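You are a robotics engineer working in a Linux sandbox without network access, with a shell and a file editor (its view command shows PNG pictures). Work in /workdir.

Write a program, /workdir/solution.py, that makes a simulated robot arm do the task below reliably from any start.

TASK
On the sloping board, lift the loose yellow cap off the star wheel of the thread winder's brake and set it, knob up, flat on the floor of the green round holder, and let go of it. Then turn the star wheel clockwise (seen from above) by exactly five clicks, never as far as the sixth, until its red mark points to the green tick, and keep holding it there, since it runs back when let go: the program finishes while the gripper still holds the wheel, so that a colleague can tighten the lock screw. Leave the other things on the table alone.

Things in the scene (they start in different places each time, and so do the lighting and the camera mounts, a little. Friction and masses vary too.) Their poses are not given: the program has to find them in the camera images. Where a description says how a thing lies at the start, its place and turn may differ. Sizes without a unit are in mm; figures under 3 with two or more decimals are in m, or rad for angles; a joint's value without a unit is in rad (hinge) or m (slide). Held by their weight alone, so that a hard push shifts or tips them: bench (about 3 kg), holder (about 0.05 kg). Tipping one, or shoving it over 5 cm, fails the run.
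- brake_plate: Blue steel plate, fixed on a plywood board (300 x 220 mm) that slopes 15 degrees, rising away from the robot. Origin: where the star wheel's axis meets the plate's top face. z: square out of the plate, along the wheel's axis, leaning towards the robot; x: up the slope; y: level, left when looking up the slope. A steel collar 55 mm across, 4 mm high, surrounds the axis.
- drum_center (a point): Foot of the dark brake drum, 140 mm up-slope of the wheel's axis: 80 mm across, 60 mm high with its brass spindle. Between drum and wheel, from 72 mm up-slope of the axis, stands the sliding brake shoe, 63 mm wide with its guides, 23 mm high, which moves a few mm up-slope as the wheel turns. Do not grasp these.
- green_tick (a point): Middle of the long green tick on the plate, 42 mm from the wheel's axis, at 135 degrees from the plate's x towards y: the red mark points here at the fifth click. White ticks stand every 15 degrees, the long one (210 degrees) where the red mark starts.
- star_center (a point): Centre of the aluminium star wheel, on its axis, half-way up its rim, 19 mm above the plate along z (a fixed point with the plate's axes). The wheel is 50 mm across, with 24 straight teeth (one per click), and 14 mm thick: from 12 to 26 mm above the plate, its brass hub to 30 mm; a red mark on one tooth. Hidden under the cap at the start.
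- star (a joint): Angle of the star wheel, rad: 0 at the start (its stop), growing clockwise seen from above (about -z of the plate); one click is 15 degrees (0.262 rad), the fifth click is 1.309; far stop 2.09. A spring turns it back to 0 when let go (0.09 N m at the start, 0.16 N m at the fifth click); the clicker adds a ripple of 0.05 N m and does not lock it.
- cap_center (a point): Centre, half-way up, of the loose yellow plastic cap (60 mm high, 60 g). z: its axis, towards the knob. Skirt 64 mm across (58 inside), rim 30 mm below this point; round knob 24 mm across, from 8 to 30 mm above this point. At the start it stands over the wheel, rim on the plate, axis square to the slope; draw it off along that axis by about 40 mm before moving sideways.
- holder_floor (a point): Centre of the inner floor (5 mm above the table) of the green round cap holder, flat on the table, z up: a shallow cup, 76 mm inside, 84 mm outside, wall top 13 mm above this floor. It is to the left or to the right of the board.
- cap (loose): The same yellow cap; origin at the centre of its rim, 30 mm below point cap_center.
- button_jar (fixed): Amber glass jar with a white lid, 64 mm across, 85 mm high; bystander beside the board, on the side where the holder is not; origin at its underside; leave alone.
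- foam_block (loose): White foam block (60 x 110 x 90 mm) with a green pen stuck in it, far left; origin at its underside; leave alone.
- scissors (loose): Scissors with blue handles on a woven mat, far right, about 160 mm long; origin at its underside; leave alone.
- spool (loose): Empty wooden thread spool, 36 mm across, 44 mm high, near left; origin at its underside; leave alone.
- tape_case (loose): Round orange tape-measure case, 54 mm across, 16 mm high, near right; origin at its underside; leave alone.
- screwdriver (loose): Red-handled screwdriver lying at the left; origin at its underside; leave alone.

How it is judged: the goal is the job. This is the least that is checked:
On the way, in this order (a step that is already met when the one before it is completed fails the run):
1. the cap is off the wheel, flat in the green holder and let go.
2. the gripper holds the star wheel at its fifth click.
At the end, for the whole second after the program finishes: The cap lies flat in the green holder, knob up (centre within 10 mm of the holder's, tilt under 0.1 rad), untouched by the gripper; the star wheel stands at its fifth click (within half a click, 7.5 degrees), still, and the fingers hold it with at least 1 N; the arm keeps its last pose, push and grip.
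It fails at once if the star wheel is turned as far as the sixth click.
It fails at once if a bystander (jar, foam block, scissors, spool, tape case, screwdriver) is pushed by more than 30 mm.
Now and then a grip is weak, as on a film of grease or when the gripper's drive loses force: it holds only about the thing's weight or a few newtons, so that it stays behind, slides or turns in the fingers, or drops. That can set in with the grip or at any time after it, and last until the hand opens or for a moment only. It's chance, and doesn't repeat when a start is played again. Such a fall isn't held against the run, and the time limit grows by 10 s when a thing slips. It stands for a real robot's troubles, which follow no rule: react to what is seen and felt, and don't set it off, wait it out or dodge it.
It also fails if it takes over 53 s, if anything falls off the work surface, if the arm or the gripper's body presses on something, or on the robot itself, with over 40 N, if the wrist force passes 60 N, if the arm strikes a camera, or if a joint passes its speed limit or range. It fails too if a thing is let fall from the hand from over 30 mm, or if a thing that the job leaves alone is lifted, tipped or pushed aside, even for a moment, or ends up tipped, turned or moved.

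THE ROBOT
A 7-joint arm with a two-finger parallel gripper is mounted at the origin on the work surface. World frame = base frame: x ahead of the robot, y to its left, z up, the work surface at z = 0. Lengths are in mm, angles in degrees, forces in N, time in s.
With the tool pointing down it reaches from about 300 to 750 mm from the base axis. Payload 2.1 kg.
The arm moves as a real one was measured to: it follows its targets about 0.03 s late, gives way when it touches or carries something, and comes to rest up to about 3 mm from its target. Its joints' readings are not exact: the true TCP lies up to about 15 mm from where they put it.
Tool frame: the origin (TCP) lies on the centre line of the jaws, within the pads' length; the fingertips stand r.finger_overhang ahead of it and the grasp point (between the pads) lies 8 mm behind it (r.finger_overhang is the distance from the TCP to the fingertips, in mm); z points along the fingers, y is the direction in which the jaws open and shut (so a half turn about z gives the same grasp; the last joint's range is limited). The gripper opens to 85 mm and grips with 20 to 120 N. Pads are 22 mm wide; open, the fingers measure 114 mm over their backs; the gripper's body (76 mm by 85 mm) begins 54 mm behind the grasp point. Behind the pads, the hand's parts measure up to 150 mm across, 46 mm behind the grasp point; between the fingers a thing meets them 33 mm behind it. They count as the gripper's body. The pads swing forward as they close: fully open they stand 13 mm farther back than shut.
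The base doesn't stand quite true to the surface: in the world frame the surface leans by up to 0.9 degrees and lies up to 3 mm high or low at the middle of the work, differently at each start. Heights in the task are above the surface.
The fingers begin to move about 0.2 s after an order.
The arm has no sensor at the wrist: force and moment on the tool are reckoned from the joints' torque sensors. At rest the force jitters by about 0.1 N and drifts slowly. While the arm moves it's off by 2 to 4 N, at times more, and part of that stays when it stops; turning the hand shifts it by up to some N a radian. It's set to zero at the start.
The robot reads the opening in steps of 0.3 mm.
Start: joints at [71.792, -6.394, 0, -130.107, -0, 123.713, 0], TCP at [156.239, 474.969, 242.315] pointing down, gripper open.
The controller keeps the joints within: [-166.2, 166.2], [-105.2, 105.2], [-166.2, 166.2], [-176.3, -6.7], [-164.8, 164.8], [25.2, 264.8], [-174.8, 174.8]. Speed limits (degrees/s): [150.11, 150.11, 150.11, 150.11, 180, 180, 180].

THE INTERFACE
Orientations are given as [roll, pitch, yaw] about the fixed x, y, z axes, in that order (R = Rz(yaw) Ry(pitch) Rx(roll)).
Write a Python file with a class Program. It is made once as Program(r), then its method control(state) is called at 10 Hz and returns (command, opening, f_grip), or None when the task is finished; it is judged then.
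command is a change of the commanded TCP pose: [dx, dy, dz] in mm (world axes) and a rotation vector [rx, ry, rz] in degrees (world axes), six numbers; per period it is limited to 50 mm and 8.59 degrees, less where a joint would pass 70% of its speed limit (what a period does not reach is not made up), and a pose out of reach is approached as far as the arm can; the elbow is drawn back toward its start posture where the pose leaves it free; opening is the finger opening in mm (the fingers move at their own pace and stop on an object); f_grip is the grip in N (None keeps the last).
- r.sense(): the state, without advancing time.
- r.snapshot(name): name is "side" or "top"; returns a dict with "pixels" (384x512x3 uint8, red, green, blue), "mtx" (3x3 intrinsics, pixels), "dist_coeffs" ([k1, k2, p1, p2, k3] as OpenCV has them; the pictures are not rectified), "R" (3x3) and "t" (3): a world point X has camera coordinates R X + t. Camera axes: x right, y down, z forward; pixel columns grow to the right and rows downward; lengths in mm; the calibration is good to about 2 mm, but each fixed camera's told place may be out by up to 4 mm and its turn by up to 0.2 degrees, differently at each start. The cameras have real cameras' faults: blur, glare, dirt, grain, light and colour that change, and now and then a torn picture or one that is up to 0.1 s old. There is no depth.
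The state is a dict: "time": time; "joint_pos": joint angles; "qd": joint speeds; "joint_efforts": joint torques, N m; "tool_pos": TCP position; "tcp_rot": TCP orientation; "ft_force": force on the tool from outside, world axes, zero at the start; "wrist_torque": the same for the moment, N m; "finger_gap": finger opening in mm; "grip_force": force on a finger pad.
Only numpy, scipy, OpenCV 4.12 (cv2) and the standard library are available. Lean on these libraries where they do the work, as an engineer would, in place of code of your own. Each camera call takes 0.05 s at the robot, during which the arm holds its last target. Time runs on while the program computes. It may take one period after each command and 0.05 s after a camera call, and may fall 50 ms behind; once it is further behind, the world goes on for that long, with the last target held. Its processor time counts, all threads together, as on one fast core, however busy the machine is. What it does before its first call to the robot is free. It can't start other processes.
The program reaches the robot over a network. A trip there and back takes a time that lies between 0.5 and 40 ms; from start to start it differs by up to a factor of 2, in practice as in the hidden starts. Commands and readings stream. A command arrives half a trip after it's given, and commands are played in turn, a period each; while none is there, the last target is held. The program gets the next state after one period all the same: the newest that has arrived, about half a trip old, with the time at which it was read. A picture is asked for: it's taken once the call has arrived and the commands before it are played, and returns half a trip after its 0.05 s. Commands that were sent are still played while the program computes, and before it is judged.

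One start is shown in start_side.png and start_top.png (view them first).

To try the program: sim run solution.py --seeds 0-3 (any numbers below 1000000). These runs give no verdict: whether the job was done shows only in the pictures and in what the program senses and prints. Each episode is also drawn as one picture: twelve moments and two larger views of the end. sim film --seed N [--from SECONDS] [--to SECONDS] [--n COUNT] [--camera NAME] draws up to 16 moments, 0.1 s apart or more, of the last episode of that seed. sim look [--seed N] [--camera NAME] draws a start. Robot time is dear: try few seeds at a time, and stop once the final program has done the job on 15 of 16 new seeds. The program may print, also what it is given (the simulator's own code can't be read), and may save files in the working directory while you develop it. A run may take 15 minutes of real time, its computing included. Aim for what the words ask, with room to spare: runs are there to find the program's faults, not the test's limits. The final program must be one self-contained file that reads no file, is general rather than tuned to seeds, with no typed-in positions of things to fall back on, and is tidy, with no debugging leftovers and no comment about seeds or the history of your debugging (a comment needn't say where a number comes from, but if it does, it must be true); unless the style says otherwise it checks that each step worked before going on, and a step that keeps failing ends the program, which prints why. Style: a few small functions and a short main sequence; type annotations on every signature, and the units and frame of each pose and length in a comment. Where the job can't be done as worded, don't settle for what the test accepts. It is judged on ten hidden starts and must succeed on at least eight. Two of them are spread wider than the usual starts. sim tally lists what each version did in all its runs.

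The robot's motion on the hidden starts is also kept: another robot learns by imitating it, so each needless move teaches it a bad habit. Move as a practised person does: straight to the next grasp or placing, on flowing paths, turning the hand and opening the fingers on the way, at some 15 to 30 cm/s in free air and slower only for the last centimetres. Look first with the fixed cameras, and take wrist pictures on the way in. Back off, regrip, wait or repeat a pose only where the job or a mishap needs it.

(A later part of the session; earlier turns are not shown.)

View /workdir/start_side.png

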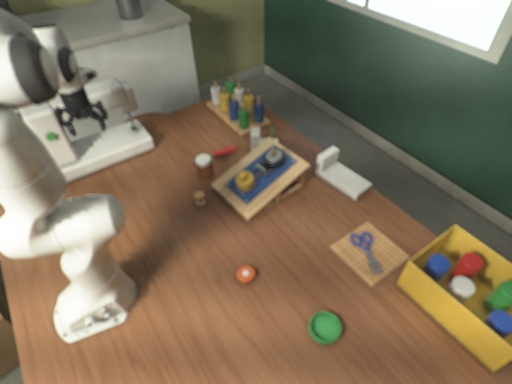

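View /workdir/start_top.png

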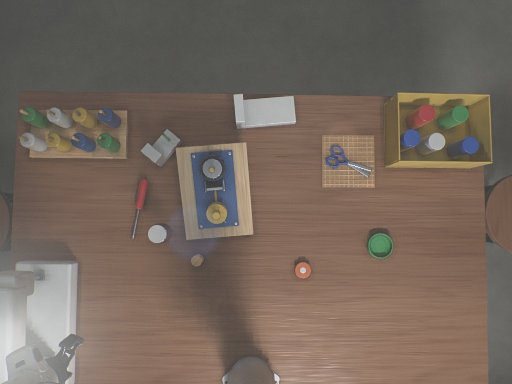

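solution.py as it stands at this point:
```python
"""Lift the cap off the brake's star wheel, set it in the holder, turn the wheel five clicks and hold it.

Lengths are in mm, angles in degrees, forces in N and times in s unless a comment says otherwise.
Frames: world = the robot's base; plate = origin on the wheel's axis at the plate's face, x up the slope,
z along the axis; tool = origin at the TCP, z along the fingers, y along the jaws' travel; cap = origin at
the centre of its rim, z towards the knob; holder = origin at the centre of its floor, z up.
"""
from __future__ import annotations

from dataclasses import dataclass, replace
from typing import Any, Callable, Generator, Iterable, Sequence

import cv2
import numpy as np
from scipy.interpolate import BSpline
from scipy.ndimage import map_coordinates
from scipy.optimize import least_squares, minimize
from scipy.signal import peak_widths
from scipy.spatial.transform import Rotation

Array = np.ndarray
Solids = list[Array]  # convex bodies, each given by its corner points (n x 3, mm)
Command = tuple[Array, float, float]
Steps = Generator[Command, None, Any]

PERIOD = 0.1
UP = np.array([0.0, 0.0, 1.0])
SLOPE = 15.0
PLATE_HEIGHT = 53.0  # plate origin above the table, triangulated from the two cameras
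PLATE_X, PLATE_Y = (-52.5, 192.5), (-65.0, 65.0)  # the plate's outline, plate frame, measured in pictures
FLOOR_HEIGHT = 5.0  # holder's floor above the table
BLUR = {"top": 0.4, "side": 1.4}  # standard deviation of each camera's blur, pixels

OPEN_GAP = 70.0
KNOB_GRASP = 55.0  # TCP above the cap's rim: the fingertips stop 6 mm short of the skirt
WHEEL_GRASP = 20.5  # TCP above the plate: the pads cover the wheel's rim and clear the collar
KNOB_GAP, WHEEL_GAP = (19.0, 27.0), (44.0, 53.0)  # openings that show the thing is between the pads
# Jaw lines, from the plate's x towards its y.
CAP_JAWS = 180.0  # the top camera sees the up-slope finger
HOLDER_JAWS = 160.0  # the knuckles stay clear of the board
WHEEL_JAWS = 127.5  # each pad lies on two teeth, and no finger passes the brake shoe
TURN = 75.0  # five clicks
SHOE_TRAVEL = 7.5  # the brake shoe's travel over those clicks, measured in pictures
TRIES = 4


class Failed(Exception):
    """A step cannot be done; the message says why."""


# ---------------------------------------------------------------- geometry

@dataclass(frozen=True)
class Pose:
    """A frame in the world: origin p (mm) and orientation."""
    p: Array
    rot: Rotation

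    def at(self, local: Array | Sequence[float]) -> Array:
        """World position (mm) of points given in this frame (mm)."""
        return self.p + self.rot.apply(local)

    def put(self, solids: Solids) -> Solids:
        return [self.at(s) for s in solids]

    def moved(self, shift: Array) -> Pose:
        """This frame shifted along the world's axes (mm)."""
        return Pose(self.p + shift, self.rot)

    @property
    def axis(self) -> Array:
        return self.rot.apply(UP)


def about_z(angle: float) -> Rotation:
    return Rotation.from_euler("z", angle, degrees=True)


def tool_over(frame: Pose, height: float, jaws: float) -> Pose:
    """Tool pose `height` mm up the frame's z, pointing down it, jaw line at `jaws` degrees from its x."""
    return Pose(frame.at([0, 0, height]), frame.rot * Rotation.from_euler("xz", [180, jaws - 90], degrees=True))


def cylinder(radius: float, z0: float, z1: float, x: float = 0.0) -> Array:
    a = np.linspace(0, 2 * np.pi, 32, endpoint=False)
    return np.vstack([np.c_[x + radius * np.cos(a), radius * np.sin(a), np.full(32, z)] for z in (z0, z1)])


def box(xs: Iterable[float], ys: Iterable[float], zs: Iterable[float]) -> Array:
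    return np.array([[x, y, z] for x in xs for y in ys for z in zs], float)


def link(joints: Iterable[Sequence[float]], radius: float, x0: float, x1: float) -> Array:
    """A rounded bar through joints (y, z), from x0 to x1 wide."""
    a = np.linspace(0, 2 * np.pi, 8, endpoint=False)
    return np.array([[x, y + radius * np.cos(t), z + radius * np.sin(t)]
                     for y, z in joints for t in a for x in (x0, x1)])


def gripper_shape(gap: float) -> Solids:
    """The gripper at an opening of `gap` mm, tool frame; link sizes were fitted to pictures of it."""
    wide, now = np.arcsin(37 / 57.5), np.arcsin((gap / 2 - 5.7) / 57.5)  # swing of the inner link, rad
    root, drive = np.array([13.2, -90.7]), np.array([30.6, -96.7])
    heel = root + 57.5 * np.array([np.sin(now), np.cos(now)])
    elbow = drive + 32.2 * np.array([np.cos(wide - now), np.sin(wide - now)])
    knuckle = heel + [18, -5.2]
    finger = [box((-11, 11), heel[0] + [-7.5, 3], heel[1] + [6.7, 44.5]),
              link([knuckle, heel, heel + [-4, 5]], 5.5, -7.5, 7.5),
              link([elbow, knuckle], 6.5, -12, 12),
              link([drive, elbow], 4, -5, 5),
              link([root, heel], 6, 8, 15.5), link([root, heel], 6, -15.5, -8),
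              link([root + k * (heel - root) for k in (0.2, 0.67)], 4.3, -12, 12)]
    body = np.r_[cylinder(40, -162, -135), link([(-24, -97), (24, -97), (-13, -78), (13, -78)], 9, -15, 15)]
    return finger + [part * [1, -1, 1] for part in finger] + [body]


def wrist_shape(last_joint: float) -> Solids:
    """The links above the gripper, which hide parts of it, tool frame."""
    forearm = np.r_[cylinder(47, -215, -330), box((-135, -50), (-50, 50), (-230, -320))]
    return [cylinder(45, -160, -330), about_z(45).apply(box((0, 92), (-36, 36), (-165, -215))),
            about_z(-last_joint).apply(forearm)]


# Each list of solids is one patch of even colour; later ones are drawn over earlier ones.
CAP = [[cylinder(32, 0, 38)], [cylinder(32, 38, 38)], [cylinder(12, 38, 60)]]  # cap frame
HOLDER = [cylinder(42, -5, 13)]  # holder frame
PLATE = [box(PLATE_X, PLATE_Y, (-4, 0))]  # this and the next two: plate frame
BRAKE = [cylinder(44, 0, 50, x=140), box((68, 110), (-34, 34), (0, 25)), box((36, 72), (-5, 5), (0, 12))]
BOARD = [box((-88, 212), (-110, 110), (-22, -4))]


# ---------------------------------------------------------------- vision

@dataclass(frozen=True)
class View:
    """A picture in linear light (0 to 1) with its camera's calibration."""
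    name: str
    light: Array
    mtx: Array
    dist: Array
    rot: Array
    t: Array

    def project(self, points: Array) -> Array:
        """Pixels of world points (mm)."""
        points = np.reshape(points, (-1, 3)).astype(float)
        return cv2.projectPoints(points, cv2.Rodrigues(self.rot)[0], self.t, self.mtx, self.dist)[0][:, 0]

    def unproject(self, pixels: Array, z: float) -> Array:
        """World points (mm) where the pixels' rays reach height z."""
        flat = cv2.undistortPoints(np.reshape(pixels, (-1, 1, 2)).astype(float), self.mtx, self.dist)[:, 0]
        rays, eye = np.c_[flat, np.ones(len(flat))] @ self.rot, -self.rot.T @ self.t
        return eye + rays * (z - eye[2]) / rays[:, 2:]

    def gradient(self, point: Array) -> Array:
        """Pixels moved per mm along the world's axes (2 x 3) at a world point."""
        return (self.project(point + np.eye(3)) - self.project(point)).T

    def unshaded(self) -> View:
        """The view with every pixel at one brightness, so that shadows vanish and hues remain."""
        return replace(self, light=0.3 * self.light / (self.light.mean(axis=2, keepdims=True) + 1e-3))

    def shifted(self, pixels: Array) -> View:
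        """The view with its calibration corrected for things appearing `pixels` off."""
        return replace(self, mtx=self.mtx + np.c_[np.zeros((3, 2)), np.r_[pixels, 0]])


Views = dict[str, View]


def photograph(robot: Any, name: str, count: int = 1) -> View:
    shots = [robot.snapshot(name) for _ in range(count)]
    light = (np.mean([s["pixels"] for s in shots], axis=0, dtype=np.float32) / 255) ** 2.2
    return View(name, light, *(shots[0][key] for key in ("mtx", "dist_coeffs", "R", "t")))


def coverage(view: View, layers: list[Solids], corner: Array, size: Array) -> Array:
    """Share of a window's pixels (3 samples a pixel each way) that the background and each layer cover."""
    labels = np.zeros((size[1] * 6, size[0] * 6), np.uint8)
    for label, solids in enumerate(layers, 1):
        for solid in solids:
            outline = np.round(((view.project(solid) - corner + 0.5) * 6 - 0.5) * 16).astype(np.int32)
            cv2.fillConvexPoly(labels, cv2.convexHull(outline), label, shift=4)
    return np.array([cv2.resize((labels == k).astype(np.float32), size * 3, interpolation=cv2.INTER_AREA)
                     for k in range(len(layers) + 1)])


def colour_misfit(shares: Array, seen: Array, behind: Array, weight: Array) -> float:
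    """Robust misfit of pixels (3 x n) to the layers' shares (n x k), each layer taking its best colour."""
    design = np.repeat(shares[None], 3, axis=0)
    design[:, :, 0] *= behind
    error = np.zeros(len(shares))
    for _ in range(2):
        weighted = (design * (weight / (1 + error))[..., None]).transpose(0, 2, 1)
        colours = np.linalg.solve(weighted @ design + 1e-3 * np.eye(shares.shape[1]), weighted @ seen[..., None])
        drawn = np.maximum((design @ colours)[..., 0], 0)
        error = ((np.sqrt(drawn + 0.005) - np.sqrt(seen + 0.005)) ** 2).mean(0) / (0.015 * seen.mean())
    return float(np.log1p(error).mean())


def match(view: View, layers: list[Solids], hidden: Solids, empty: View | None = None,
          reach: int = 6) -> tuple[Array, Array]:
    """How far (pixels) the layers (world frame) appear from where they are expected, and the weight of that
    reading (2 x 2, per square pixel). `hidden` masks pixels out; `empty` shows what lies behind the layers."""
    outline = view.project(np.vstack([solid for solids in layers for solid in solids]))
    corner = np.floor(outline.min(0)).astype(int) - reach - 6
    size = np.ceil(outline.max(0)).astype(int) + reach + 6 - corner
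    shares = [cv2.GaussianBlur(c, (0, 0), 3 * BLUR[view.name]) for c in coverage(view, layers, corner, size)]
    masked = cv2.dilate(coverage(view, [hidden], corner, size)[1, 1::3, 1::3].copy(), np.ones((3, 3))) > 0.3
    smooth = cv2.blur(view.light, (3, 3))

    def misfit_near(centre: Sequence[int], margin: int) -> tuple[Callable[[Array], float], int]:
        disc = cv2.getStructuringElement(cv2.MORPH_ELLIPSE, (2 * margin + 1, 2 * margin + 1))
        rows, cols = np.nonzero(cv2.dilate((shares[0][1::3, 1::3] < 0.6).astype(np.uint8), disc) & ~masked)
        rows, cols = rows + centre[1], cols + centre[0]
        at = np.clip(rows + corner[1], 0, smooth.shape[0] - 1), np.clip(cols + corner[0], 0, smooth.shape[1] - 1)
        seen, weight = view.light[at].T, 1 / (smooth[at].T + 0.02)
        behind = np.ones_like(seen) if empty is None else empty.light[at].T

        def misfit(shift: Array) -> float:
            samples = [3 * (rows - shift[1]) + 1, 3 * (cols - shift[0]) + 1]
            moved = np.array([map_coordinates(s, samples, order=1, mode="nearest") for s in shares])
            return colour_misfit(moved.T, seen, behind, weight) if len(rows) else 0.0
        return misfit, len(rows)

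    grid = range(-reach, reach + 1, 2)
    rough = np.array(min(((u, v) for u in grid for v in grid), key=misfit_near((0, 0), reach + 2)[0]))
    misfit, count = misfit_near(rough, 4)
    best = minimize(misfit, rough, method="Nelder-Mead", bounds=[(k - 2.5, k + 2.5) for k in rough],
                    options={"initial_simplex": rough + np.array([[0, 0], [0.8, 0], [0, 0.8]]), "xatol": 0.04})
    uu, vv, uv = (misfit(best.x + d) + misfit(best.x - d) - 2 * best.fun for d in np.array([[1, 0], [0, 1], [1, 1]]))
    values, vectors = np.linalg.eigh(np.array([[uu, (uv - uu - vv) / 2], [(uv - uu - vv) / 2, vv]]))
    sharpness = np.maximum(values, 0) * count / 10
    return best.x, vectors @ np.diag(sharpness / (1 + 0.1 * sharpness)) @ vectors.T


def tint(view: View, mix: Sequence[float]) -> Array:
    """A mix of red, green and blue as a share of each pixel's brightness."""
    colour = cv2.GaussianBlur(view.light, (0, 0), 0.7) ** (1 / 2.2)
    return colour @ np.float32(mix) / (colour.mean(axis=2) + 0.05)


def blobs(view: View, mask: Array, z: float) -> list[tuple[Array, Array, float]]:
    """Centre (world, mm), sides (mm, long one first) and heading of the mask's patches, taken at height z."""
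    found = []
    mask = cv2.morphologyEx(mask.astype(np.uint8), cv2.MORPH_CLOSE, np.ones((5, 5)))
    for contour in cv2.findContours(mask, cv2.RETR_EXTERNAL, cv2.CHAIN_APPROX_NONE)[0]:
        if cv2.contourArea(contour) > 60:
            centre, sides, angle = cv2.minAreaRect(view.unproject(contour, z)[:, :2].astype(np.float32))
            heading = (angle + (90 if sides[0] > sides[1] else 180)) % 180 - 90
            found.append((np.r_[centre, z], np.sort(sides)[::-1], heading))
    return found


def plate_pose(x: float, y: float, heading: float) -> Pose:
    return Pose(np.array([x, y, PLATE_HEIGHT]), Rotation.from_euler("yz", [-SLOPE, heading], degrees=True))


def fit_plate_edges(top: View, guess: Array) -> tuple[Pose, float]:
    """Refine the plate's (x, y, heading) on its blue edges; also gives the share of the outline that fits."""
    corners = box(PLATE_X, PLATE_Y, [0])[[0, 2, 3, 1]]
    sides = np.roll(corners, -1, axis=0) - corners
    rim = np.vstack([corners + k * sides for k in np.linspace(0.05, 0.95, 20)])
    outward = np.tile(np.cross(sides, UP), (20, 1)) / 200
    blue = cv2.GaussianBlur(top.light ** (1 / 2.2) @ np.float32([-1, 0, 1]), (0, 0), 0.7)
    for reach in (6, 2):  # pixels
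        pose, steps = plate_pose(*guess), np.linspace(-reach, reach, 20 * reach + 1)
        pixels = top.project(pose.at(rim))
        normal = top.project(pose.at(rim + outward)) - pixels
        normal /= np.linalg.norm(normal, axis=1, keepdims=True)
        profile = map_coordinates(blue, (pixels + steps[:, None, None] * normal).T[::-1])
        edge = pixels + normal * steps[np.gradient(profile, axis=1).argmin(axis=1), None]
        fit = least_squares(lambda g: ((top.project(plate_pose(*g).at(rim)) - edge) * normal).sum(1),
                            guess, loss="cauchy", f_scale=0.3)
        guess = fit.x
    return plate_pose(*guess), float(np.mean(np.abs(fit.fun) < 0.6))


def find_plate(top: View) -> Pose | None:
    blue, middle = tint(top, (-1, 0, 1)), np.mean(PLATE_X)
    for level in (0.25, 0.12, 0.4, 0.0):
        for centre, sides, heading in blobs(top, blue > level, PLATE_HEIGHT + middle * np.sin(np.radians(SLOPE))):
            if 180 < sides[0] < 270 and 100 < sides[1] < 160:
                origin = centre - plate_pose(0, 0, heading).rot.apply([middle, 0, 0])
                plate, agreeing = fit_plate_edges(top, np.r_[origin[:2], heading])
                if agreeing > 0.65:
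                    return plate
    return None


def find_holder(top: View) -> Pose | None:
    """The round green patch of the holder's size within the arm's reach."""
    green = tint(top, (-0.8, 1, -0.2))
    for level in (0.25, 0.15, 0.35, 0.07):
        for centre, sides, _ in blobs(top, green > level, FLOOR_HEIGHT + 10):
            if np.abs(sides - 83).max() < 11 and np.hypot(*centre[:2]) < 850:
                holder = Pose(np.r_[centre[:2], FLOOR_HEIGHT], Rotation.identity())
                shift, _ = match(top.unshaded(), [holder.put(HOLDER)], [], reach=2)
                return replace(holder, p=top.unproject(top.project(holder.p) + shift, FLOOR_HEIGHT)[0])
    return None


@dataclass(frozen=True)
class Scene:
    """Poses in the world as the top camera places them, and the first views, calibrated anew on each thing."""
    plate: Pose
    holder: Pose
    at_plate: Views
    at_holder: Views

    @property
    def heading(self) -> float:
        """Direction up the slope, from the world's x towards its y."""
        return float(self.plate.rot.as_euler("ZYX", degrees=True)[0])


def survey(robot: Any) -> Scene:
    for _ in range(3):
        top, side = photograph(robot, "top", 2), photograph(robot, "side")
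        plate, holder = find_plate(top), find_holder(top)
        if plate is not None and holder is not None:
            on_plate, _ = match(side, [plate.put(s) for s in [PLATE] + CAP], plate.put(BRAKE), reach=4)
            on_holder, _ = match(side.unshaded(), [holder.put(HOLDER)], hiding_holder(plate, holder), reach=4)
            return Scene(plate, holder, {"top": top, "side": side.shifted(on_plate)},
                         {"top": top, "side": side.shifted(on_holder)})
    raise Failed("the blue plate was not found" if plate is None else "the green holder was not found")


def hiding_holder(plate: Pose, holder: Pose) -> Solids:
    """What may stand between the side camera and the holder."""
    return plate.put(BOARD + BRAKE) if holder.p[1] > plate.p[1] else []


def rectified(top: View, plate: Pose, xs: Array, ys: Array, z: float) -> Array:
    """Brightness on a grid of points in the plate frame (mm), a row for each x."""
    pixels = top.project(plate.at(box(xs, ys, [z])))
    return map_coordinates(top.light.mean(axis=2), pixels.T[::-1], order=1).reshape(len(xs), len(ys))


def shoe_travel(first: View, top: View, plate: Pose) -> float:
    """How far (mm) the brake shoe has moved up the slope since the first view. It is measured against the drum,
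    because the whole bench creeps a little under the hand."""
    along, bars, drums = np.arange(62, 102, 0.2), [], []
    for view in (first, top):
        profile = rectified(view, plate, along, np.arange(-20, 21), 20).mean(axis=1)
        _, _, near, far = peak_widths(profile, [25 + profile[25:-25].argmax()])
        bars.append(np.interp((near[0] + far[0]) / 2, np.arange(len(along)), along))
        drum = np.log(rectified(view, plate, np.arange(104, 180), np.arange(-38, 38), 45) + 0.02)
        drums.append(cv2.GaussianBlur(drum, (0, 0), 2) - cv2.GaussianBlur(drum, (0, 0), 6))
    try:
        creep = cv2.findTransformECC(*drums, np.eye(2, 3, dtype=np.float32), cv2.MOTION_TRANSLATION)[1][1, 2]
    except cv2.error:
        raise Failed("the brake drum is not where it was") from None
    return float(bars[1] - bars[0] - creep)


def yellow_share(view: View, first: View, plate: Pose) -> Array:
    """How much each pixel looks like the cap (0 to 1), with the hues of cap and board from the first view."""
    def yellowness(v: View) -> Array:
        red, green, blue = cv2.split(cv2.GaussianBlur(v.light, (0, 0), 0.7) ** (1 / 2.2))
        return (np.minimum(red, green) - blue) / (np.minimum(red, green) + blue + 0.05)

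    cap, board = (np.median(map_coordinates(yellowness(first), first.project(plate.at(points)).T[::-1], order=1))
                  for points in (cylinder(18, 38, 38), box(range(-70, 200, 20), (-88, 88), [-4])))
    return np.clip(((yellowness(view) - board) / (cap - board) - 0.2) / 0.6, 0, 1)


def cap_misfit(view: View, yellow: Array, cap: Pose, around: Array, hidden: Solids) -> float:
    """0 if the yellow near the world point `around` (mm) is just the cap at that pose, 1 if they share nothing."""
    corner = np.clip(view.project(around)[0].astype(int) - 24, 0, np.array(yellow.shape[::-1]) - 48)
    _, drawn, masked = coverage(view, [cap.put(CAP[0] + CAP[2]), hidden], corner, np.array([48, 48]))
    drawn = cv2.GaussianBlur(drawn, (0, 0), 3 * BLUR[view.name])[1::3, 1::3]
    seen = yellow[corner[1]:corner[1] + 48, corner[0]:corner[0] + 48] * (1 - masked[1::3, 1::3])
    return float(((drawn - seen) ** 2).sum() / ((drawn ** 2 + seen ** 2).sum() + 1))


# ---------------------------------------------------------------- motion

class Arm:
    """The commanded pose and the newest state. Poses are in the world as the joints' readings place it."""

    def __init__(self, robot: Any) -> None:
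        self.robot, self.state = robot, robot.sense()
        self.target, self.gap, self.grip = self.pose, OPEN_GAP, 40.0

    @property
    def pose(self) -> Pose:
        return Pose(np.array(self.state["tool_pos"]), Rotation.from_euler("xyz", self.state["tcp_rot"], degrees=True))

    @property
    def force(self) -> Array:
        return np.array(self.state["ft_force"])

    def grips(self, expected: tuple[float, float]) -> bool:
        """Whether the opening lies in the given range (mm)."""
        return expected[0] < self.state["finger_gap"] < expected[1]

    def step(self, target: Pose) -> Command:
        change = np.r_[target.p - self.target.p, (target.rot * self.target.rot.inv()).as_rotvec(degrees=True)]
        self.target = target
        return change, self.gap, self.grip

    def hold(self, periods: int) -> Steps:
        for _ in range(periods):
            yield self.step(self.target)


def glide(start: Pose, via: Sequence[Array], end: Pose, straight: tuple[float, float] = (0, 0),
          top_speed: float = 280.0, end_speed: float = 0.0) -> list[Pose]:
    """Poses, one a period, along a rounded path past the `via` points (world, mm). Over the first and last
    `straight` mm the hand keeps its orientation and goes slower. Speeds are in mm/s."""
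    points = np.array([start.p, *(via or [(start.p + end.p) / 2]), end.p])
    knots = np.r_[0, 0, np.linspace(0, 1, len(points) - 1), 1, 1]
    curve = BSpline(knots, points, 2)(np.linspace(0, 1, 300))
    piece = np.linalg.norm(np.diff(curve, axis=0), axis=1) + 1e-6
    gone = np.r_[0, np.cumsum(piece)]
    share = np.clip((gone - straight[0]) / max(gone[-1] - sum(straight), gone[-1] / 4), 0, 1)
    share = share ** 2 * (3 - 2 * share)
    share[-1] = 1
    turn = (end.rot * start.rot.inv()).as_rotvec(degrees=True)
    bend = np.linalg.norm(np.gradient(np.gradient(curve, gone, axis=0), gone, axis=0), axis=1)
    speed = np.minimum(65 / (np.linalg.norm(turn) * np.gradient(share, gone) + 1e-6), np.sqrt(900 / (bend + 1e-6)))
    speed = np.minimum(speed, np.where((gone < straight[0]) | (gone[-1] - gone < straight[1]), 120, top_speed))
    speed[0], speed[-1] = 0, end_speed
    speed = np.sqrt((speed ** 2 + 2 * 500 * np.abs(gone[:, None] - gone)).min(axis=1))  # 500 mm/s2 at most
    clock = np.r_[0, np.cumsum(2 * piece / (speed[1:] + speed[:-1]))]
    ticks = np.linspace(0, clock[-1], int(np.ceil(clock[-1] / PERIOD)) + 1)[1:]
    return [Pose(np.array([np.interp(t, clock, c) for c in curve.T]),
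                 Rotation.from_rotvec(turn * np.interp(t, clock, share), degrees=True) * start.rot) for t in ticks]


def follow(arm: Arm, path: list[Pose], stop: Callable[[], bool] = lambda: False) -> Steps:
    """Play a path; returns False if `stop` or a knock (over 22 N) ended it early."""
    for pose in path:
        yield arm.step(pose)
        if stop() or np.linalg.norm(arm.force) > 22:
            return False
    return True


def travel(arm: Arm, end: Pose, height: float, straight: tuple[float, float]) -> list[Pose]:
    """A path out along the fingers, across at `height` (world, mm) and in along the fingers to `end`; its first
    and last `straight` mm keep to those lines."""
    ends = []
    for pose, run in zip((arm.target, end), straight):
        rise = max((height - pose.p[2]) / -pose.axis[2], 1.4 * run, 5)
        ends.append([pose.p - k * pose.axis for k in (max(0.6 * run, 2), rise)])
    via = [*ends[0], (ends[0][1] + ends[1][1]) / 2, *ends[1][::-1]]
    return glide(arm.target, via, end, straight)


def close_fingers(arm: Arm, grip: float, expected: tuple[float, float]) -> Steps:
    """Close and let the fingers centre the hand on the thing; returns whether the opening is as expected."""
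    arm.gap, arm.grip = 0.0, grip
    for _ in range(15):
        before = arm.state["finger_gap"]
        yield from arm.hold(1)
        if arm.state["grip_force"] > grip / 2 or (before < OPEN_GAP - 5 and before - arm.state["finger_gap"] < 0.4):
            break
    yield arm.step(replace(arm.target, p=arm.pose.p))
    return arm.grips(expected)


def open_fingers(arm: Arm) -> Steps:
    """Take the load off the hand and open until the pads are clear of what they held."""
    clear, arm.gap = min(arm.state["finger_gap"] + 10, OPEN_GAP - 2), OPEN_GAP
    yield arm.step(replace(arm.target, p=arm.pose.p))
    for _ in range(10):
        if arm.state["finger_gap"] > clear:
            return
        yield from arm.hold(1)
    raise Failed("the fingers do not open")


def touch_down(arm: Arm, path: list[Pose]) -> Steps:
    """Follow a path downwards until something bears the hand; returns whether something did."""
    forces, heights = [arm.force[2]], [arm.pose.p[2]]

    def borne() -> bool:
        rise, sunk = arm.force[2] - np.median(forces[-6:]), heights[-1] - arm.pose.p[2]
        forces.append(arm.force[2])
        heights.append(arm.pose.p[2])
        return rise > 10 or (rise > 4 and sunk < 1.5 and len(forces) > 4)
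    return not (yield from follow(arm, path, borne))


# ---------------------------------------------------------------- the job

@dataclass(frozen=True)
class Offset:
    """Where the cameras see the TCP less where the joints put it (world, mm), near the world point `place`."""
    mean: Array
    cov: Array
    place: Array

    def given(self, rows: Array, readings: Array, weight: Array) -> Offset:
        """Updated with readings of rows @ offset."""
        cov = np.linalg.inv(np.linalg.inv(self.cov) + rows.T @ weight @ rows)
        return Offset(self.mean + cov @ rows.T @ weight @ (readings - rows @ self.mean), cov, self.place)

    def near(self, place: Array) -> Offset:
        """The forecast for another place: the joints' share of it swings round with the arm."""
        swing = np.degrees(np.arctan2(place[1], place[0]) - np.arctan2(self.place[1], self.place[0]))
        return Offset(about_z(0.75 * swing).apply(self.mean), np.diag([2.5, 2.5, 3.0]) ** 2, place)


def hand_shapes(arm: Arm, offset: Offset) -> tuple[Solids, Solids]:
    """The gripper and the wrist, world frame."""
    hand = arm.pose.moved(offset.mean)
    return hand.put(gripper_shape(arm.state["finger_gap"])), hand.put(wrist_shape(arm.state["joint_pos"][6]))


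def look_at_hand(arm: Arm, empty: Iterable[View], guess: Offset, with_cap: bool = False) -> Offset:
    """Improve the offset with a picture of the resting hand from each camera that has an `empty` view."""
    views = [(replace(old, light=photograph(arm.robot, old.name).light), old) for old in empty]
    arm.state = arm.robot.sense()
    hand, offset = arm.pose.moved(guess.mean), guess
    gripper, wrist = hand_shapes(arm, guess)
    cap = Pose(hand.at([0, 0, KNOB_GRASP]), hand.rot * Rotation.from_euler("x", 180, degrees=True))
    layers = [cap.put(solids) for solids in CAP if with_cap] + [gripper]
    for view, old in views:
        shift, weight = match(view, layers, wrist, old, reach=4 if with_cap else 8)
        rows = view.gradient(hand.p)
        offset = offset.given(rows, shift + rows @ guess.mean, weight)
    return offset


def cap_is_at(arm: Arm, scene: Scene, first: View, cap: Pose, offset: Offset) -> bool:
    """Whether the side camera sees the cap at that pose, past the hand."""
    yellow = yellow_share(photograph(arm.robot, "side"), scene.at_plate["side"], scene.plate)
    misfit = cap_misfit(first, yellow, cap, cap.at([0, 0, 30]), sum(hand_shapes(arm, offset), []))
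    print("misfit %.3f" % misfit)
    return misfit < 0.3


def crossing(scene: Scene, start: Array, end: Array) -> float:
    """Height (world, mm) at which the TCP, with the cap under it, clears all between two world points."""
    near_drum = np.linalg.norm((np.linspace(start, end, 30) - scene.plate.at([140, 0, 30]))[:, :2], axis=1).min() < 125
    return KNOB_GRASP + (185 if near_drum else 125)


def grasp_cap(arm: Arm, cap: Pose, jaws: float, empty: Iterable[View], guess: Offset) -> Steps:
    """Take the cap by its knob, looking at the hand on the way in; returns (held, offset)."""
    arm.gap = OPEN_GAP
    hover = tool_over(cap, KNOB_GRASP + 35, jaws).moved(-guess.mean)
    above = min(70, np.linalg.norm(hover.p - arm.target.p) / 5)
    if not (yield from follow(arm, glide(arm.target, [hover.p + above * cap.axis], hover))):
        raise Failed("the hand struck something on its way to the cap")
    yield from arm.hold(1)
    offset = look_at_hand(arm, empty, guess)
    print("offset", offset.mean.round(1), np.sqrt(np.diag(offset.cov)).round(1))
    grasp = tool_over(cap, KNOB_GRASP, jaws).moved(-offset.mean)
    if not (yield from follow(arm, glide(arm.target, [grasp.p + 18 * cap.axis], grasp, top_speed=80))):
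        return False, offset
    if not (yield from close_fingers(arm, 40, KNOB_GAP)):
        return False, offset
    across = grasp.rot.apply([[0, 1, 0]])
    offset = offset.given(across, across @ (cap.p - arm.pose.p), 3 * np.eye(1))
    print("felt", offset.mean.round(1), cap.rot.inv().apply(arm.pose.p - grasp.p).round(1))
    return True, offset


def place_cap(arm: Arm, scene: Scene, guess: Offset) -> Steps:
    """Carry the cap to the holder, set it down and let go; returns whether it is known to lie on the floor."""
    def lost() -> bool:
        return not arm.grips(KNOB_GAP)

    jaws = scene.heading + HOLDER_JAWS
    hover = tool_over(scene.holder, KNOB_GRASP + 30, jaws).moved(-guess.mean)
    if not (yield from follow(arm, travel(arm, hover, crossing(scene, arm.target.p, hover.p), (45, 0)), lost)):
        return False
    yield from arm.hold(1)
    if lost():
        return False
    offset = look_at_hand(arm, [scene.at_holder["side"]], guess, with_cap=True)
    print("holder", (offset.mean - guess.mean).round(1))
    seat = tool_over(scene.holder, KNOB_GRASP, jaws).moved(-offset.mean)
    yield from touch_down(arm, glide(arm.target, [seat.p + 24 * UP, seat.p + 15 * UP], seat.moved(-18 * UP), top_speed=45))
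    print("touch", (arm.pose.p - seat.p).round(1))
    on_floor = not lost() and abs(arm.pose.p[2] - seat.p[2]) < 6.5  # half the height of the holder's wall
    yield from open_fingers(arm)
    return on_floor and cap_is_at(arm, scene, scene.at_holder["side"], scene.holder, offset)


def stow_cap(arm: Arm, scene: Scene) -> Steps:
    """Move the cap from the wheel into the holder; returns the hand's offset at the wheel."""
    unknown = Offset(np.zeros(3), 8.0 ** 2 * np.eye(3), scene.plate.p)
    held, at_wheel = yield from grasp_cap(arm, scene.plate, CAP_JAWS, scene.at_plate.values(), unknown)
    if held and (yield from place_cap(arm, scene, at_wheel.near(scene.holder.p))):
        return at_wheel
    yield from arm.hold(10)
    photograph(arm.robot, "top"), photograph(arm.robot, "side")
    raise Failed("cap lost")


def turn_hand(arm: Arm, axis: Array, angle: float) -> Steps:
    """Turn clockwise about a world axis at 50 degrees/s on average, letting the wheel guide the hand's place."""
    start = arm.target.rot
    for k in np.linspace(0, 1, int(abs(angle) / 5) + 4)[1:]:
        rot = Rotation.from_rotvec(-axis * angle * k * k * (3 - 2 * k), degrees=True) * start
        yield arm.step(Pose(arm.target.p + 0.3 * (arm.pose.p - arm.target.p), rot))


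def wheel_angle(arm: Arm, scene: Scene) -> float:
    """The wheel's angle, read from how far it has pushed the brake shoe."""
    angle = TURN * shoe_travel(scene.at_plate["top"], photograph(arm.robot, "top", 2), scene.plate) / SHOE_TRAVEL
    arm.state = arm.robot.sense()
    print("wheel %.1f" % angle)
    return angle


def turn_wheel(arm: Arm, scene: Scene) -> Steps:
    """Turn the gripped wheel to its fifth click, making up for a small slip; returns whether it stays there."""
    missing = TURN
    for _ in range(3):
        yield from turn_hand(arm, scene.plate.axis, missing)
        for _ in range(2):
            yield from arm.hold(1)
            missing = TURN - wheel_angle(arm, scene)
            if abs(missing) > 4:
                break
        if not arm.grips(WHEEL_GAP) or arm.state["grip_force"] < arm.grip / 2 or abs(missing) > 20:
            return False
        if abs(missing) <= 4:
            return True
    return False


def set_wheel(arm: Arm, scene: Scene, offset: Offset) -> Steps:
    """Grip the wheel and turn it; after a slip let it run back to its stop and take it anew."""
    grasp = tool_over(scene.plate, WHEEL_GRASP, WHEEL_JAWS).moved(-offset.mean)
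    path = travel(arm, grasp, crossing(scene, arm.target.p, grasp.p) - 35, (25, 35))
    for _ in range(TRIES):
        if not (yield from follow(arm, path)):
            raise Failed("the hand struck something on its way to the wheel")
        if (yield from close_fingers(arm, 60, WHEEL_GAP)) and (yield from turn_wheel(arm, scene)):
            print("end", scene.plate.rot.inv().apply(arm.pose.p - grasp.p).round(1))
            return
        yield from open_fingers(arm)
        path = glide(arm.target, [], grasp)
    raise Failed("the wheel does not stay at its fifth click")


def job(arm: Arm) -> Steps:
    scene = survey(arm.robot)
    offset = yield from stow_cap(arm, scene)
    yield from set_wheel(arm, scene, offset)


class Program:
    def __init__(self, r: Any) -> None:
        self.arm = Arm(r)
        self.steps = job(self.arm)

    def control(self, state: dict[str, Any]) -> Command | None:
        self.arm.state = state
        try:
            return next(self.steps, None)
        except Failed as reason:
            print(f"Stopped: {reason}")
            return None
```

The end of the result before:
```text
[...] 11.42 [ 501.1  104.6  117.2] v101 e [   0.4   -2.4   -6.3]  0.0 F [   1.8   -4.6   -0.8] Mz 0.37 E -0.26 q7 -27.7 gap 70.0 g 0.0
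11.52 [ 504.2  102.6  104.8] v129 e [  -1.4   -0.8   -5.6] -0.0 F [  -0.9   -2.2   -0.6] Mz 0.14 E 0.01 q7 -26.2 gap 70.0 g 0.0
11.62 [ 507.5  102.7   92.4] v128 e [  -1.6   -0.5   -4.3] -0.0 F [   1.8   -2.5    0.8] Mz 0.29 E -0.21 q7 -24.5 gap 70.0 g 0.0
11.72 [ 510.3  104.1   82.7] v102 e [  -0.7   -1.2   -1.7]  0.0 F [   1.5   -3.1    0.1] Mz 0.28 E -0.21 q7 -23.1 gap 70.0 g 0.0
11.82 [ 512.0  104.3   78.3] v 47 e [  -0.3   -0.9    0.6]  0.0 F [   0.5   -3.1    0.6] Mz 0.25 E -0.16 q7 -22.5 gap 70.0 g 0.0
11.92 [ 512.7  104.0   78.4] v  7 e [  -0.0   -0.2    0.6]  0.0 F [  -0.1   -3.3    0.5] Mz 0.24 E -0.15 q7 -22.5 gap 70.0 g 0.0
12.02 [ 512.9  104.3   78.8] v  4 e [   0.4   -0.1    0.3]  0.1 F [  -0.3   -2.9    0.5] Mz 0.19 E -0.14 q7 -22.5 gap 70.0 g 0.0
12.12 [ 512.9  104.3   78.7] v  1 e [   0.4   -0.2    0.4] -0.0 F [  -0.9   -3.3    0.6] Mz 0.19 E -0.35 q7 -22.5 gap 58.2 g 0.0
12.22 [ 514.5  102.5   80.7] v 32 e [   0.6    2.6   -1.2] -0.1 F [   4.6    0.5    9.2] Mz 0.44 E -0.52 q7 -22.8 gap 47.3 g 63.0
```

```bash
cd /workdir; python3 - <<'E'
s=open('solution.py').read()
def rep(a,b):
    global s
    assert a in s,a
    s=s.replace(a,b)
def between(a,b,new):
    global s
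    i=s.index(a);j=s.index(b,i);s=s[:i]+new+s[j:]
rep("WHEEL_GRASP = 20.5","WHEEL_GRASP = 22.0")
rep("KNOB_GAP, WHEEL_GAP = (19.0, 27.0), (44.0, 53.0)  # openings that show the thing is between the pads",
    "KNOB_GAP, SKIRT_GAP, WHEEL_GAP = (19.0, 27.0), (57.0, 68.0), (44.0, 53.0)  # openings with each between the pads")
rep("TRIES = 4","TRIES = 5")
between("def find_holder","def rectified",'''def find_holder(top: View, hidden: Solids) -> Pose | None:
    """The round green patch of the holder's size within the arm's reach."""
    green = tint(top, (-0.8, 1, -0.2))
    for level in (0.25, 0.15, 0.35, 0.07):
        for centre, sides, _ in blobs(top, green > level, FLOOR_HEIGHT + 10):
            if np.abs(sides - 83).max() < 11 and np.hypot(*centre[:2]) < 850:
                holder = Pose(np.r_[centre[:2], FLOOR_HEIGHT], Rotation.identity())
                shift, _ = match(top.unshaded(), [holder.put(HOLDER)], hidden, reach=2)
                return replace(holder, p=top.unproject(top.project(holder.p) + shift, FLOOR_HEIGHT)[0])
    return None


@dataclass
class Scene:
    """Poses in the world as the top camera places them, and views without the arm in them. The side camera's
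    calibration is corrected to agree with the top one's, once at the plate and once at the holder."""
    plate: Pose
    holder: Pose
    top: View
    side_at_plate: View
    side_at_holder: View

    @property
    def heading(self) -> float:
        """Direction up the slope, from the world's x towards its y."""
        return float(self.plate.rot.as_euler("ZYX", degrees=True)[0])

    def screen(self, point: Array) -> Solids:
        """What may stand between the side camera and a world point (mm) on the table."""
        return self.plate.put(BOARD + BRAKE) if self.plate.rot.inv().apply(point - self.plate.p)[1] > 110 else []


def survey(robot: Any) -> Scene:
    for _ in range(3):
        top, side = photograph(robot, "top", 2), photograph(robot, "side")
        plate, holder = find_plate(top), find_holder(top, [])
        if plate is not None and holder is not None:
            side = side.shifted(match(side, [plate.put(s) for s in [PLATE] + CAP], plate.put(BRAKE), reach=4)[0])
            scene = Scene(plate, holder, top, side, side)
            shift, weight = match(side.unshaded(), [holder.put(HOLDER)], scene.screen(holder.p), reach=2)
            scene.side_at_holder = side.shifted(np.linalg.solve(weight + np.eye(2), weight @ shift))
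            return scene
    raise Failed("the blue plate was not found" if plate is None else "the green holder was not found")


''')
rep('''def cap_misfit(''','''def cap_with_axis(centre: Array, axis: Array) -> Pose:
    """The cap's pose from its half-way point (world, mm) and the direction of its knob."""
    rot = Rotation.align_vectors([axis], [UP])[0]
    return Pose(centre - 30 * rot.apply(UP), rot)


def cap_misfit(''')
rep('''# ---------------------------------------------------------------- motion''','''def locate_cap(scene: Scene, top: View, side: View) -> Pose:
    """The pose of a cap that may lie anywhere and any way up, from its outline in both views."""
    yellow = yellow_share(top, scene.top, scene.plate), yellow_share(side, scene.side_at_plate, scene.plate)

    def misfit(centre: Array, axis: Array) -> float:
        cap = cap_with_axis(centre, axis)
        return cap_misfit(top, yellow[0], cap, centre, []) + cap_misfit(side, yellow[1], cap, centre, scene.screen(centre))

    spots = [top.unproject(top.project(centre), z)[0] for centre, sides, _ in blobs(top, yellow[0] > 0.5, 50)
             if 45 < sides[1] and sides[0] < 110 and np.hypot(*centre[:2]) < 820 for z in range(25, 150, 10)]
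    if not spots:
        raise Failed("the cap is nowhere to be seen within reach")
    centre = min(spots, key=lambda spot: misfit(spot, UP))
    tipped = [Rotation.from_euler("yz", [tilt, heading], degrees=True).apply(UP)
              for tilt in (90, 135) for heading in range(0, 360, 30)]
    fits = []
    for axis in (UP, min(tipped, key=lambda axis: misfit(centre + 4 * axis, axis))):
        tangents = Rotation.align_vectors([axis], [UP])[0].apply(np.eye(3)[:2]) / 30
        fit = minimize(lambda x: misfit(centre + x[:3], axis + x[3:] @ tangents), np.zeros(5), method="Nelder-Mead",
                       options={"initial_simplex": 5 * np.eye(6, 5), "xatol": 0.5, "fatol": 1e-3, "maxfev": 150})
        fits.append((fit.fun, cap_with_axis(centre + fit.x[:3], axis + fit.x[3:] @ tangents)))
    print("fits", [(round(f, 3), c.p.round(1), c.axis.round(2)) for f, c in fits])
    worth, cap = min(fits, key=lambda fit: fit[0])
    if worth > 0.8:
        raise Failed("the cap cannot be made out")
    return cap


# ---------------------------------------------------------------- motion''')
rep('scene.at_plate["top"]','scene.top')
between("def close_fingers","# ---------------------------------------------------------------- the job",'''def close_fingers(arm: Arm, grip: float, expected: tuple[float, float]) -> Steps:
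    """Close and let the fingers centre the hand on the thing; returns whether the opening is as expected."""
    wide, arm.gap, arm.grip = arm.state["finger_gap"], 0.0, grip
    for _ in range(15):
        before = arm.state["finger_gap"]
        yield from arm.hold(1)
        if arm.state["grip_force"] > grip / 2 or (before < wide - 2 and before - arm.state["finger_gap"] < 0.4):
            break
    yield arm.relax()
    return arm.grips(expected)


def open_fingers(arm: Arm, gap: float = OPEN_GAP) -> Steps:
    """Take the load off the hand and open towards `gap` (mm) until the pads are clear of what they held."""
    clear, arm.gap = min(arm.state["finger_gap"] + 12, gap - 2), gap
    yield arm.relax()
    for _ in range(10):
        if arm.state["finger_gap"] > clear:
            return
        yield from arm.hold(1)
    raise Failed("the fingers do not open")


def touch_down(arm: Arm, path: list[Pose]) -> Steps:
    """Follow a slow path downwards until something bears the hand."""
    forces, heights = [arm.force[2]], [arm.pose.p[2]]

    def borne() -> bool:
        rise, sunk = arm.force[2] - np.median(forces[-6:]), heights[-1] - arm.pose.p[2]
        forces.append(arm.force[2])
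        heights.append(arm.pose.p[2])
        return rise > 8 or (rise > 4 and sunk < 2.5 and len(forces) > 4)
    yield from follow(arm, path, borne)


''')
rep('''    def hold(self''','''    def relax(self) -> Command:
        """Aim for where the hand is, so that it no longer pushes."""
        return self.step(replace(self.target, p=self.pose.p))

    def hold(self''')
between("def look_at_hand","def turn_hand",'''def look_at_hand(arm: Arm, empty: list[View], guess: Offset, screen: Solids, with_cap: bool = False) -> Offset:
    """Improve the offset with a picture of the resting hand from each camera that has an `empty` view."""
    views = [(replace(old, light=photograph(arm.robot, old.name).light), old) for old in empty]
    arm.state = arm.robot.sense()
    hand, offset = arm.pose.moved(guess.mean), guess
    gripper, wrist = hand_shapes(arm, guess)
    cap = Pose(hand.at([0, 0, KNOB_GRASP]), hand.rot * Rotation.from_euler("x", 180, degrees=True))
    layers = [cap.put(solids) for solids in CAP if with_cap] + [gripper]
    for view, old in views:
        shift, weight = match(view, layers, wrist + screen, old, reach=4 if with_cap else 8)
        rows = view.gradient(hand.p)
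        offset = offset.given(rows, shift + rows @ guess.mean, weight)
    return offset


def cap_is_at(arm: Arm, scene: Scene, side: View, cap: Pose, offset: Offset) -> bool:
    """Whether the side camera, calibrated as in `side`, sees the cap at that pose past the hand."""
    yellow = yellow_share(photograph(arm.robot, "side"), scene.side_at_plate, scene.plate)
    gripper, wrist = hand_shapes(arm, offset)
    misfit = cap_misfit(side, yellow, cap, cap.at([0, 0, 30]), gripper + wrist + scene.screen(cap.p))
    print("misfit %.3f" % misfit)
    return misfit < 0.25


def crossing(scene: Scene, start: Array, end: Array) -> float:
    """Height (world, mm) at which the TCP, with the cap under it, clears all between two world points."""
    line = np.linspace(start, end, 30)
    near_drum = np.linalg.norm((line - scene.plate.at([140, 0, 30]))[:, :2], axis=1).min() < 125
    return KNOB_GRASP + (185 if near_drum else 125)


def approach(arm: Arm, hover: Pose, gap: float) -> Steps:
    """Swing in over a pose, setting the fingers to `gap` (mm) on the way, and come to rest there."""
    arm.gap = gap
    above = min(70, np.linalg.norm(hover.p - arm.target.p) / 5)
    if not (yield from follow(arm, glide(arm.target, [hover.p - above * hover.axis], hover))):
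        raise Failed("the hand struck something on its way to the cap")
    yield from arm.hold(1)


def grasp_cap(arm: Arm, cap: Pose, jaws: float, empty: list[View], guess: Offset) -> Steps:
    """Take the standing cap by its knob, looking at the hand on the way in; returns (held, offset)."""
    yield from approach(arm, tool_over(cap, KNOB_GRASP + 35, jaws).moved(-guess.mean), OPEN_GAP)
    offset = look_at_hand(arm, empty, guess, [])
    print("offset", offset.mean.round(1), np.sqrt(np.diag(offset.cov)).round(1))
    grasp = tool_over(cap, KNOB_GRASP, jaws).moved(-offset.mean)
    if not (yield from follow(arm, glide(arm.target, [grasp.p + 18 * cap.axis], grasp, top_speed=80))):
        return False, offset
    if not (yield from close_fingers(arm, 40, KNOB_GAP)):
        return False, offset
    across = grasp.rot.apply([[0, 1, 0]])
    print("felt", cap.rot.inv().apply(arm.pose.p - grasp.p).round(1))
    return True, offset.given(across, across @ (cap.p - arm.pose.p), 3 * np.eye(1))


def place_cap(arm: Arm, scene: Scene, guess: Offset) -> Steps:
    """Carry the cap to the holder, set it down and let go; returns whether it was felt and seen on the floor."""
    def lost() -> bool:
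        return not arm.grips(KNOB_GAP)

    jaws = scene.heading + HOLDER_JAWS
    hover = tool_over(scene.holder, KNOB_GRASP + 30, jaws).moved(-guess.mean)
    height = crossing(scene, arm.target.p, hover.p)
    if np.linalg.norm((hover.p - arm.target.p)[:2]) < 90 and arm.target.p[2] < hover.p[2]:
        height = hover.p[2]
    arrived = yield from follow(arm, travel(arm, hover, height, (min(45, hover.p[2] + 40 - arm.target.p[2]), 0)), lost)
    yield from arm.hold(1)
    if lost():
        return False
    if not arrived:
        raise Failed("the cap struck something on its way to the holder")
    offset = look_at_hand(arm, [scene.side_at_holder], guess, scene.screen(hover.p), with_cap=True)
    print("holder", (offset.mean - guess.mean).round(1))
    seat = tool_over(scene.holder, KNOB_GRASP, jaws).moved(-offset.mean)
    yield from touch_down(arm, glide(arm.target, [seat.p + 24 * UP, seat.p + 15 * UP], seat.moved(-15 * UP), top_speed=40))
    print("touch", (arm.pose.p - seat.p).round(1))
    on_floor = not lost() and abs(arm.pose.p[2] - seat.p[2]) < 6.5  # half the height of the holder's wall
    yield from open_fingers(arm)
    return on_floor and cap_is_at(arm, scene, scene.side_at_holder, scene.holder, offset)


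def tilt_of(cap: Pose) -> float:
    return float(np.degrees(np.arccos(np.clip(cap.axis[2], -1, 1))))


def azimuth(point: Array) -> float:
    return float(np.degrees(np.arctan2(point[1], point[0])))


def stand_cap_up(arm: Arm, cap: Pose, guess: Offset, side: View) -> Steps:
    """Take a toppled cap by its skirt, swing it up to 60 degrees towards upright and let it settle."""
    hinge = np.cross(UP, cap.axis) / np.linalg.norm(cap.axis[:2])
    jaws = azimuth(cap.p) + (azimuth(hinge) - azimuth(cap.p)) % 180
    level = tool_over(Pose(cap.at([0, 0, 19]), Rotation.identity()), 0, jaws)
    lean, swing = (Rotation.from_rotvec(hinge * a, degrees=True) for a in (25, -min(tilt_of(cap), 60)))
    grasp = Pose(level.p, lean * level.rot)
    yield from approach(arm, grasp.moved(-70 * grasp.axis - guess.mean), 85)
    grasp = grasp.moved(-look_at_hand(arm, [side], guess, []).mean)
    if (yield from follow(arm, glide(arm.target, [], grasp, top_speed=100))) and \\
            (yield from close_fingers(arm, 40, SKIRT_GAP)):
        raised = Pose(arm.target.p + 25 * UP, swing * arm.target.rot)
        yield from follow(arm, glide(arm.target, [], raised, (10, 0)))
        yield from touch_down(arm, glide(arm.target, [], raised.moved(-45 * UP), top_speed=40))
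    yield from open_fingers(arm, 85)


def search_cap(arm: Arm, scene: Scene) -> Steps:
    """Lift the arm out of both cameras' way and look afresh; returns the cap's pose and the side view."""
    bearing = max(azimuth(arm.target.p), azimuth(scene.plate.p)) + 35
    aside = tool_over(Pose(about_z(bearing).apply([430, 0, 0]), Rotation.identity()), 260, bearing + 90)
    if not (yield from follow(arm, travel(arm, aside, 260, (40, 0)))):
        raise Failed("the hand struck something on its way out of the cameras' view")
    top, side = photograph(arm.robot, "top", 2), photograph(arm.robot, "side", 2)
    side = replace(scene.side_at_holder, light=side.light)
    cap = locate_cap(scene, top, side)
    holder = find_holder(top, cap.put(CAP[0]))
    print("holder moved", None if holder is None else (holder.p - scene.holder.p).round(1))
    if holder is not None and np.linalg.norm(holder.p - scene.holder.p) > 3:
        scene.holder, scene.side_at_holder = holder, side
    return cap, side


def stow_cap(arm: Arm, scene: Scene) -> Steps:
    """Move the cap from the wheel into the holder, fetching it again from wherever it slips to; returns the
    hand's offset at the wheel."""
    cap, side = scene.plate, scene.side_at_plate
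    at_wheel = Offset(np.zeros(3), 8.0 ** 2 * np.eye(3), scene.plate.p)
    for _ in range(TRIES):
        held = False
        if cap is scene.plate:
            guess = replace(at_wheel, cov=8.0 ** 2 * np.eye(3))
            held, at_wheel = yield from grasp_cap(arm, cap, CAP_JAWS, [scene.top, side], guess)
        elif tilt_of(cap) < 40:
            held, _ = yield from grasp_cap(arm, cap, scene.heading + HOLDER_JAWS, [side], at_wheel.near(cap.p))
        else:
            yield from stand_cap_up(arm, cap, at_wheel.near(cap.p), side)
        if held and (yield from place_cap(arm, scene, at_wheel.near(scene.holder.p))):
            return at_wheel
        yield from open_fingers(arm, max(arm.gap, OPEN_GAP))
        if cap is scene.plate and cap_is_at(arm, scene, side, cap, at_wheel):
            continue
        cap, side = yield from search_cap(arm, scene)
        if np.linalg.norm(cap.p - scene.holder.p) < 7 and tilt_of(cap) < 7:
            return at_wheel
    raise Failed("the cap could not be set flat in the holder")


''')
rep("swing = np.degrees(np.arctan2(place[1], place[0]) - np.arctan2(self.place[1], self.place[0]))","swing = azimuth(place) - azimuth(self.place)")
open('solution.py','w').write(s)
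E
cat > dev/inject.txt <<'E'

_B2=Program
class Program(_B2):
    # test only: let go of the cap (or wheel) once, some periods after it was gripped
    n=0;done=0
    def control(s,st):
        c=super().control(st)
        if c is None: return None
        key=int(abs(s.rec.pics[0][1]['t'][0])*1000);what,when,dur=PLAN.get(key,DEFAULT)
        lo,hi=(19,27) if what=='cap' else (44,53)
        if s.n or (lo<st['finger_gap']<hi and st['grip_force']>10): s.n+=1
        if when<=s.n<when+dur:
            if s.n==when: print('INJECT',what,st['time'],st['tool_pos'].round())
            return c[0],(25.5 if what=='cap' else 52),c[2]
        return c
E
cat > dev/inj.sh <<'E'
cd /workdir; (cat solution.py dev/wrap.txt; echo "$2"; cat dev/inject.txt) > dev/injected.py; sim run dev/injected.py --seeds $1
E
bash dev/inj.sh 0,3,4,5 "DEFAULT=None;PLAN={1013:('cap',1,6),12301:('cap',13,4),12326:('cap',9,4),8177:('cap',7,4)}"
```

```text
seed 0: ran (18.83 s, 0.27 s of it while the program computed)
  peaks (forces smoothed over 0.04 s; joint_speed as a share of its limit): {'wrist_N': 8.16, 'joint_speed': 0.37}
  printed:
    offset [-1.2 -1.2 -5.7] [1.5 1.3 2.1]
    INJECT cap 4.7 [568.   4. 113.]
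    felt [2.6 0.3 0.5]
    misfit 0.128
    offset [-2.5 -2.  -5.3] [1.4 1.3 2.1]
    felt [1.9 0.6 0.5]
    holder [0.5 0.6 0.8]
    touch [ 0.5  0.8 -0.6]
    misfit 0.061
    wheel 77.6
    wheel 77.5
    end [ 2.6 -3.   1.5]
    key 1013 t=17.4
seed 3: ran (25.89 s, 0.4 s of it while the program computed)
  peaks (forces smoothed over 0.04 s; joint_speed as a share of its limit): {'wrist_N': 7.17, 'joint_speed': 0.47}
  printed:
    offset [-5.2 -3.3 -0.6] [1.4 1.4 2.2]
    felt [1.8 0.2 0.1]
    INJECT cap 6.2 [ 563. -186.  179.]
    misfit 0.997
    fits [(np.float64(0.021), array([ 520.3, -295.2,   -0.9]), array([ 0.06, -0.03,  1.  ])), (np.float64(0.079), array([ 510.3, -314.3,   16.6]), array([0.51, 0.84, 0.15]))]
    holder moved [-0.  0.  0.]
    offset [-6.4 -2.   1.8] [1.6 1.3 2.3]
    felt [1.4 0.2 1.9]
    holder [1.4 0.2 1.5]
    touch [0.3 0.2 3.3]
    misfit 0.072
    wheel 75.0
    wheel 74.7
    end [ 2.1 -1.2  1.1]
    key 12301 t=24.4
seed 4: ran (32.12 s, 0.71 s of it while the program computed)
  peaks (forces smoothed over 0.04 s; joint_speed as a share of its limit): {'wrist_N': 11.18, 'joint_speed': 0.7}
  printed:
    offset [-7.8  1.3 -5.3] [1.  1.2 2. ]
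    felt [1.2 0.7 0.3]
    INJECT cap 5.3833 [529.  35. 171.]
    misfit 0.997
    fits [(np.float64(0.181), array([361.6, 268.9,  12.3]), array([ 0.31, -0.17,  0.93])), (np.float64(0.147), array([357.8, 283.9,  28.9]), array([ 0.49, -0.87,  0.09]))]
    holder moved [-0.  0.  0.]
    fits [(np.float64(0.047), array([362.1, 288.8,   0.9]), array([-0., -0.,  1.])), (np.float64(0.074), array([354.7, 269.4,  27.8]), array([ 0.34,  0.9 , -0.27]))]
    holder moved [ 0. -0.  0.]
    offset [-4.5 -3.3 -6.5] [1.2 2.1 2.1]
    felt [-0.5  1.1  0.7]
    holder [ 2.8 -0.8  0.3]
    touch [-0.4  0.6 -1.7]
    misfit 0.096
    wheel 76.5
    wheel 76.7
    end [-0.6  2.   0.8]
    key 12326 t=30.7
seed 5: ran (38.13 s, 1.6 s of it while the program computed)
  peaks (forces smoothed over 0.04 s; joint_speed as a share of its limit): {'wrist_N': 18.61, 'joint_speed': 0.74}
  printed:
    offset [-5.8 -2.1 -2.9] [1.  1.1 1.9]
    felt [2.2 0.7 1.6]
    INJECT cap 5.125 [435. -14. 154.]
    misfit 0.997
    fits [(np.float64(0.046), array([301.4, 197.5,   7.4]), array([-0.04,  0.15,  0.99])), (np.float64(0.063), array([294.9, 183.7,  38.1]), array([ 0.3 ,  0.83, -0.48]))]
    holder moved [-0.1 -0.3  0. ]
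    offset [-5.1 -5.  -4.2] [1.1 2.1 2. ]
    fits [(np.float64(0.063), array([263.3, 237. ,   5.3]), array([ 0.06, -0.01,  1.  ])), (np.float64(0.029), array([266. , 221.3,  36. ]), array([-0.08,  0.84, -0.54]))]
    holder moved [ 0.2 -0.3  0. ]
    fits [(np.float64(0.04), array([262.1, 248.6,  17. ]), array([ 0.12, -0.14,  0.98])), (np.float64(0.074), array([260.3, 224.1,  41. ]), array([ 0.17,  0.98, -0.11]))]
    holder moved [-0.5 -0.4  0. ]
    offset [-5.8 -5.5 -4.5] [1.1 2.1 2. ]
    fits [(np.float64(0.037), array([237.8, 265.3,  18.2]), array([ 0.12, -0.12,  0.98])), (np.float64(0.069), array([236. , 239.9,  42.9]), array([ 0.17,  0.98, -0.13]))]
    holder moved [-0.4 -0.4  0. ]
    offset [-5.2 -5.7 -4.1] [1.1 2.1 2. ]
    fits [(np.float64(0.03), array([213.9, 281.5,  17.2]), array([ 0.11, -0.1 ,  0.99])), (np.float64(0.063), array([212.2, 259.2,  41.3]), array([ 0.16,  0.97, -0.2 ]))]
    holder moved [-0.5 -0.1  0. ]
    Stopped: the cap could not be set flat in the holder
    key 8177 t=36.3
seed 0 drawn, picture: /workdir/pics/film_32_0.png
seed 3 drawn, picture: /workdir/pics/film_32_3.png
seed 4 drawn, picture: /workdir/pics/film_32_4.png
seed 5 drawn, picture: /workdir/pics/film_32_5.png
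4 run
```

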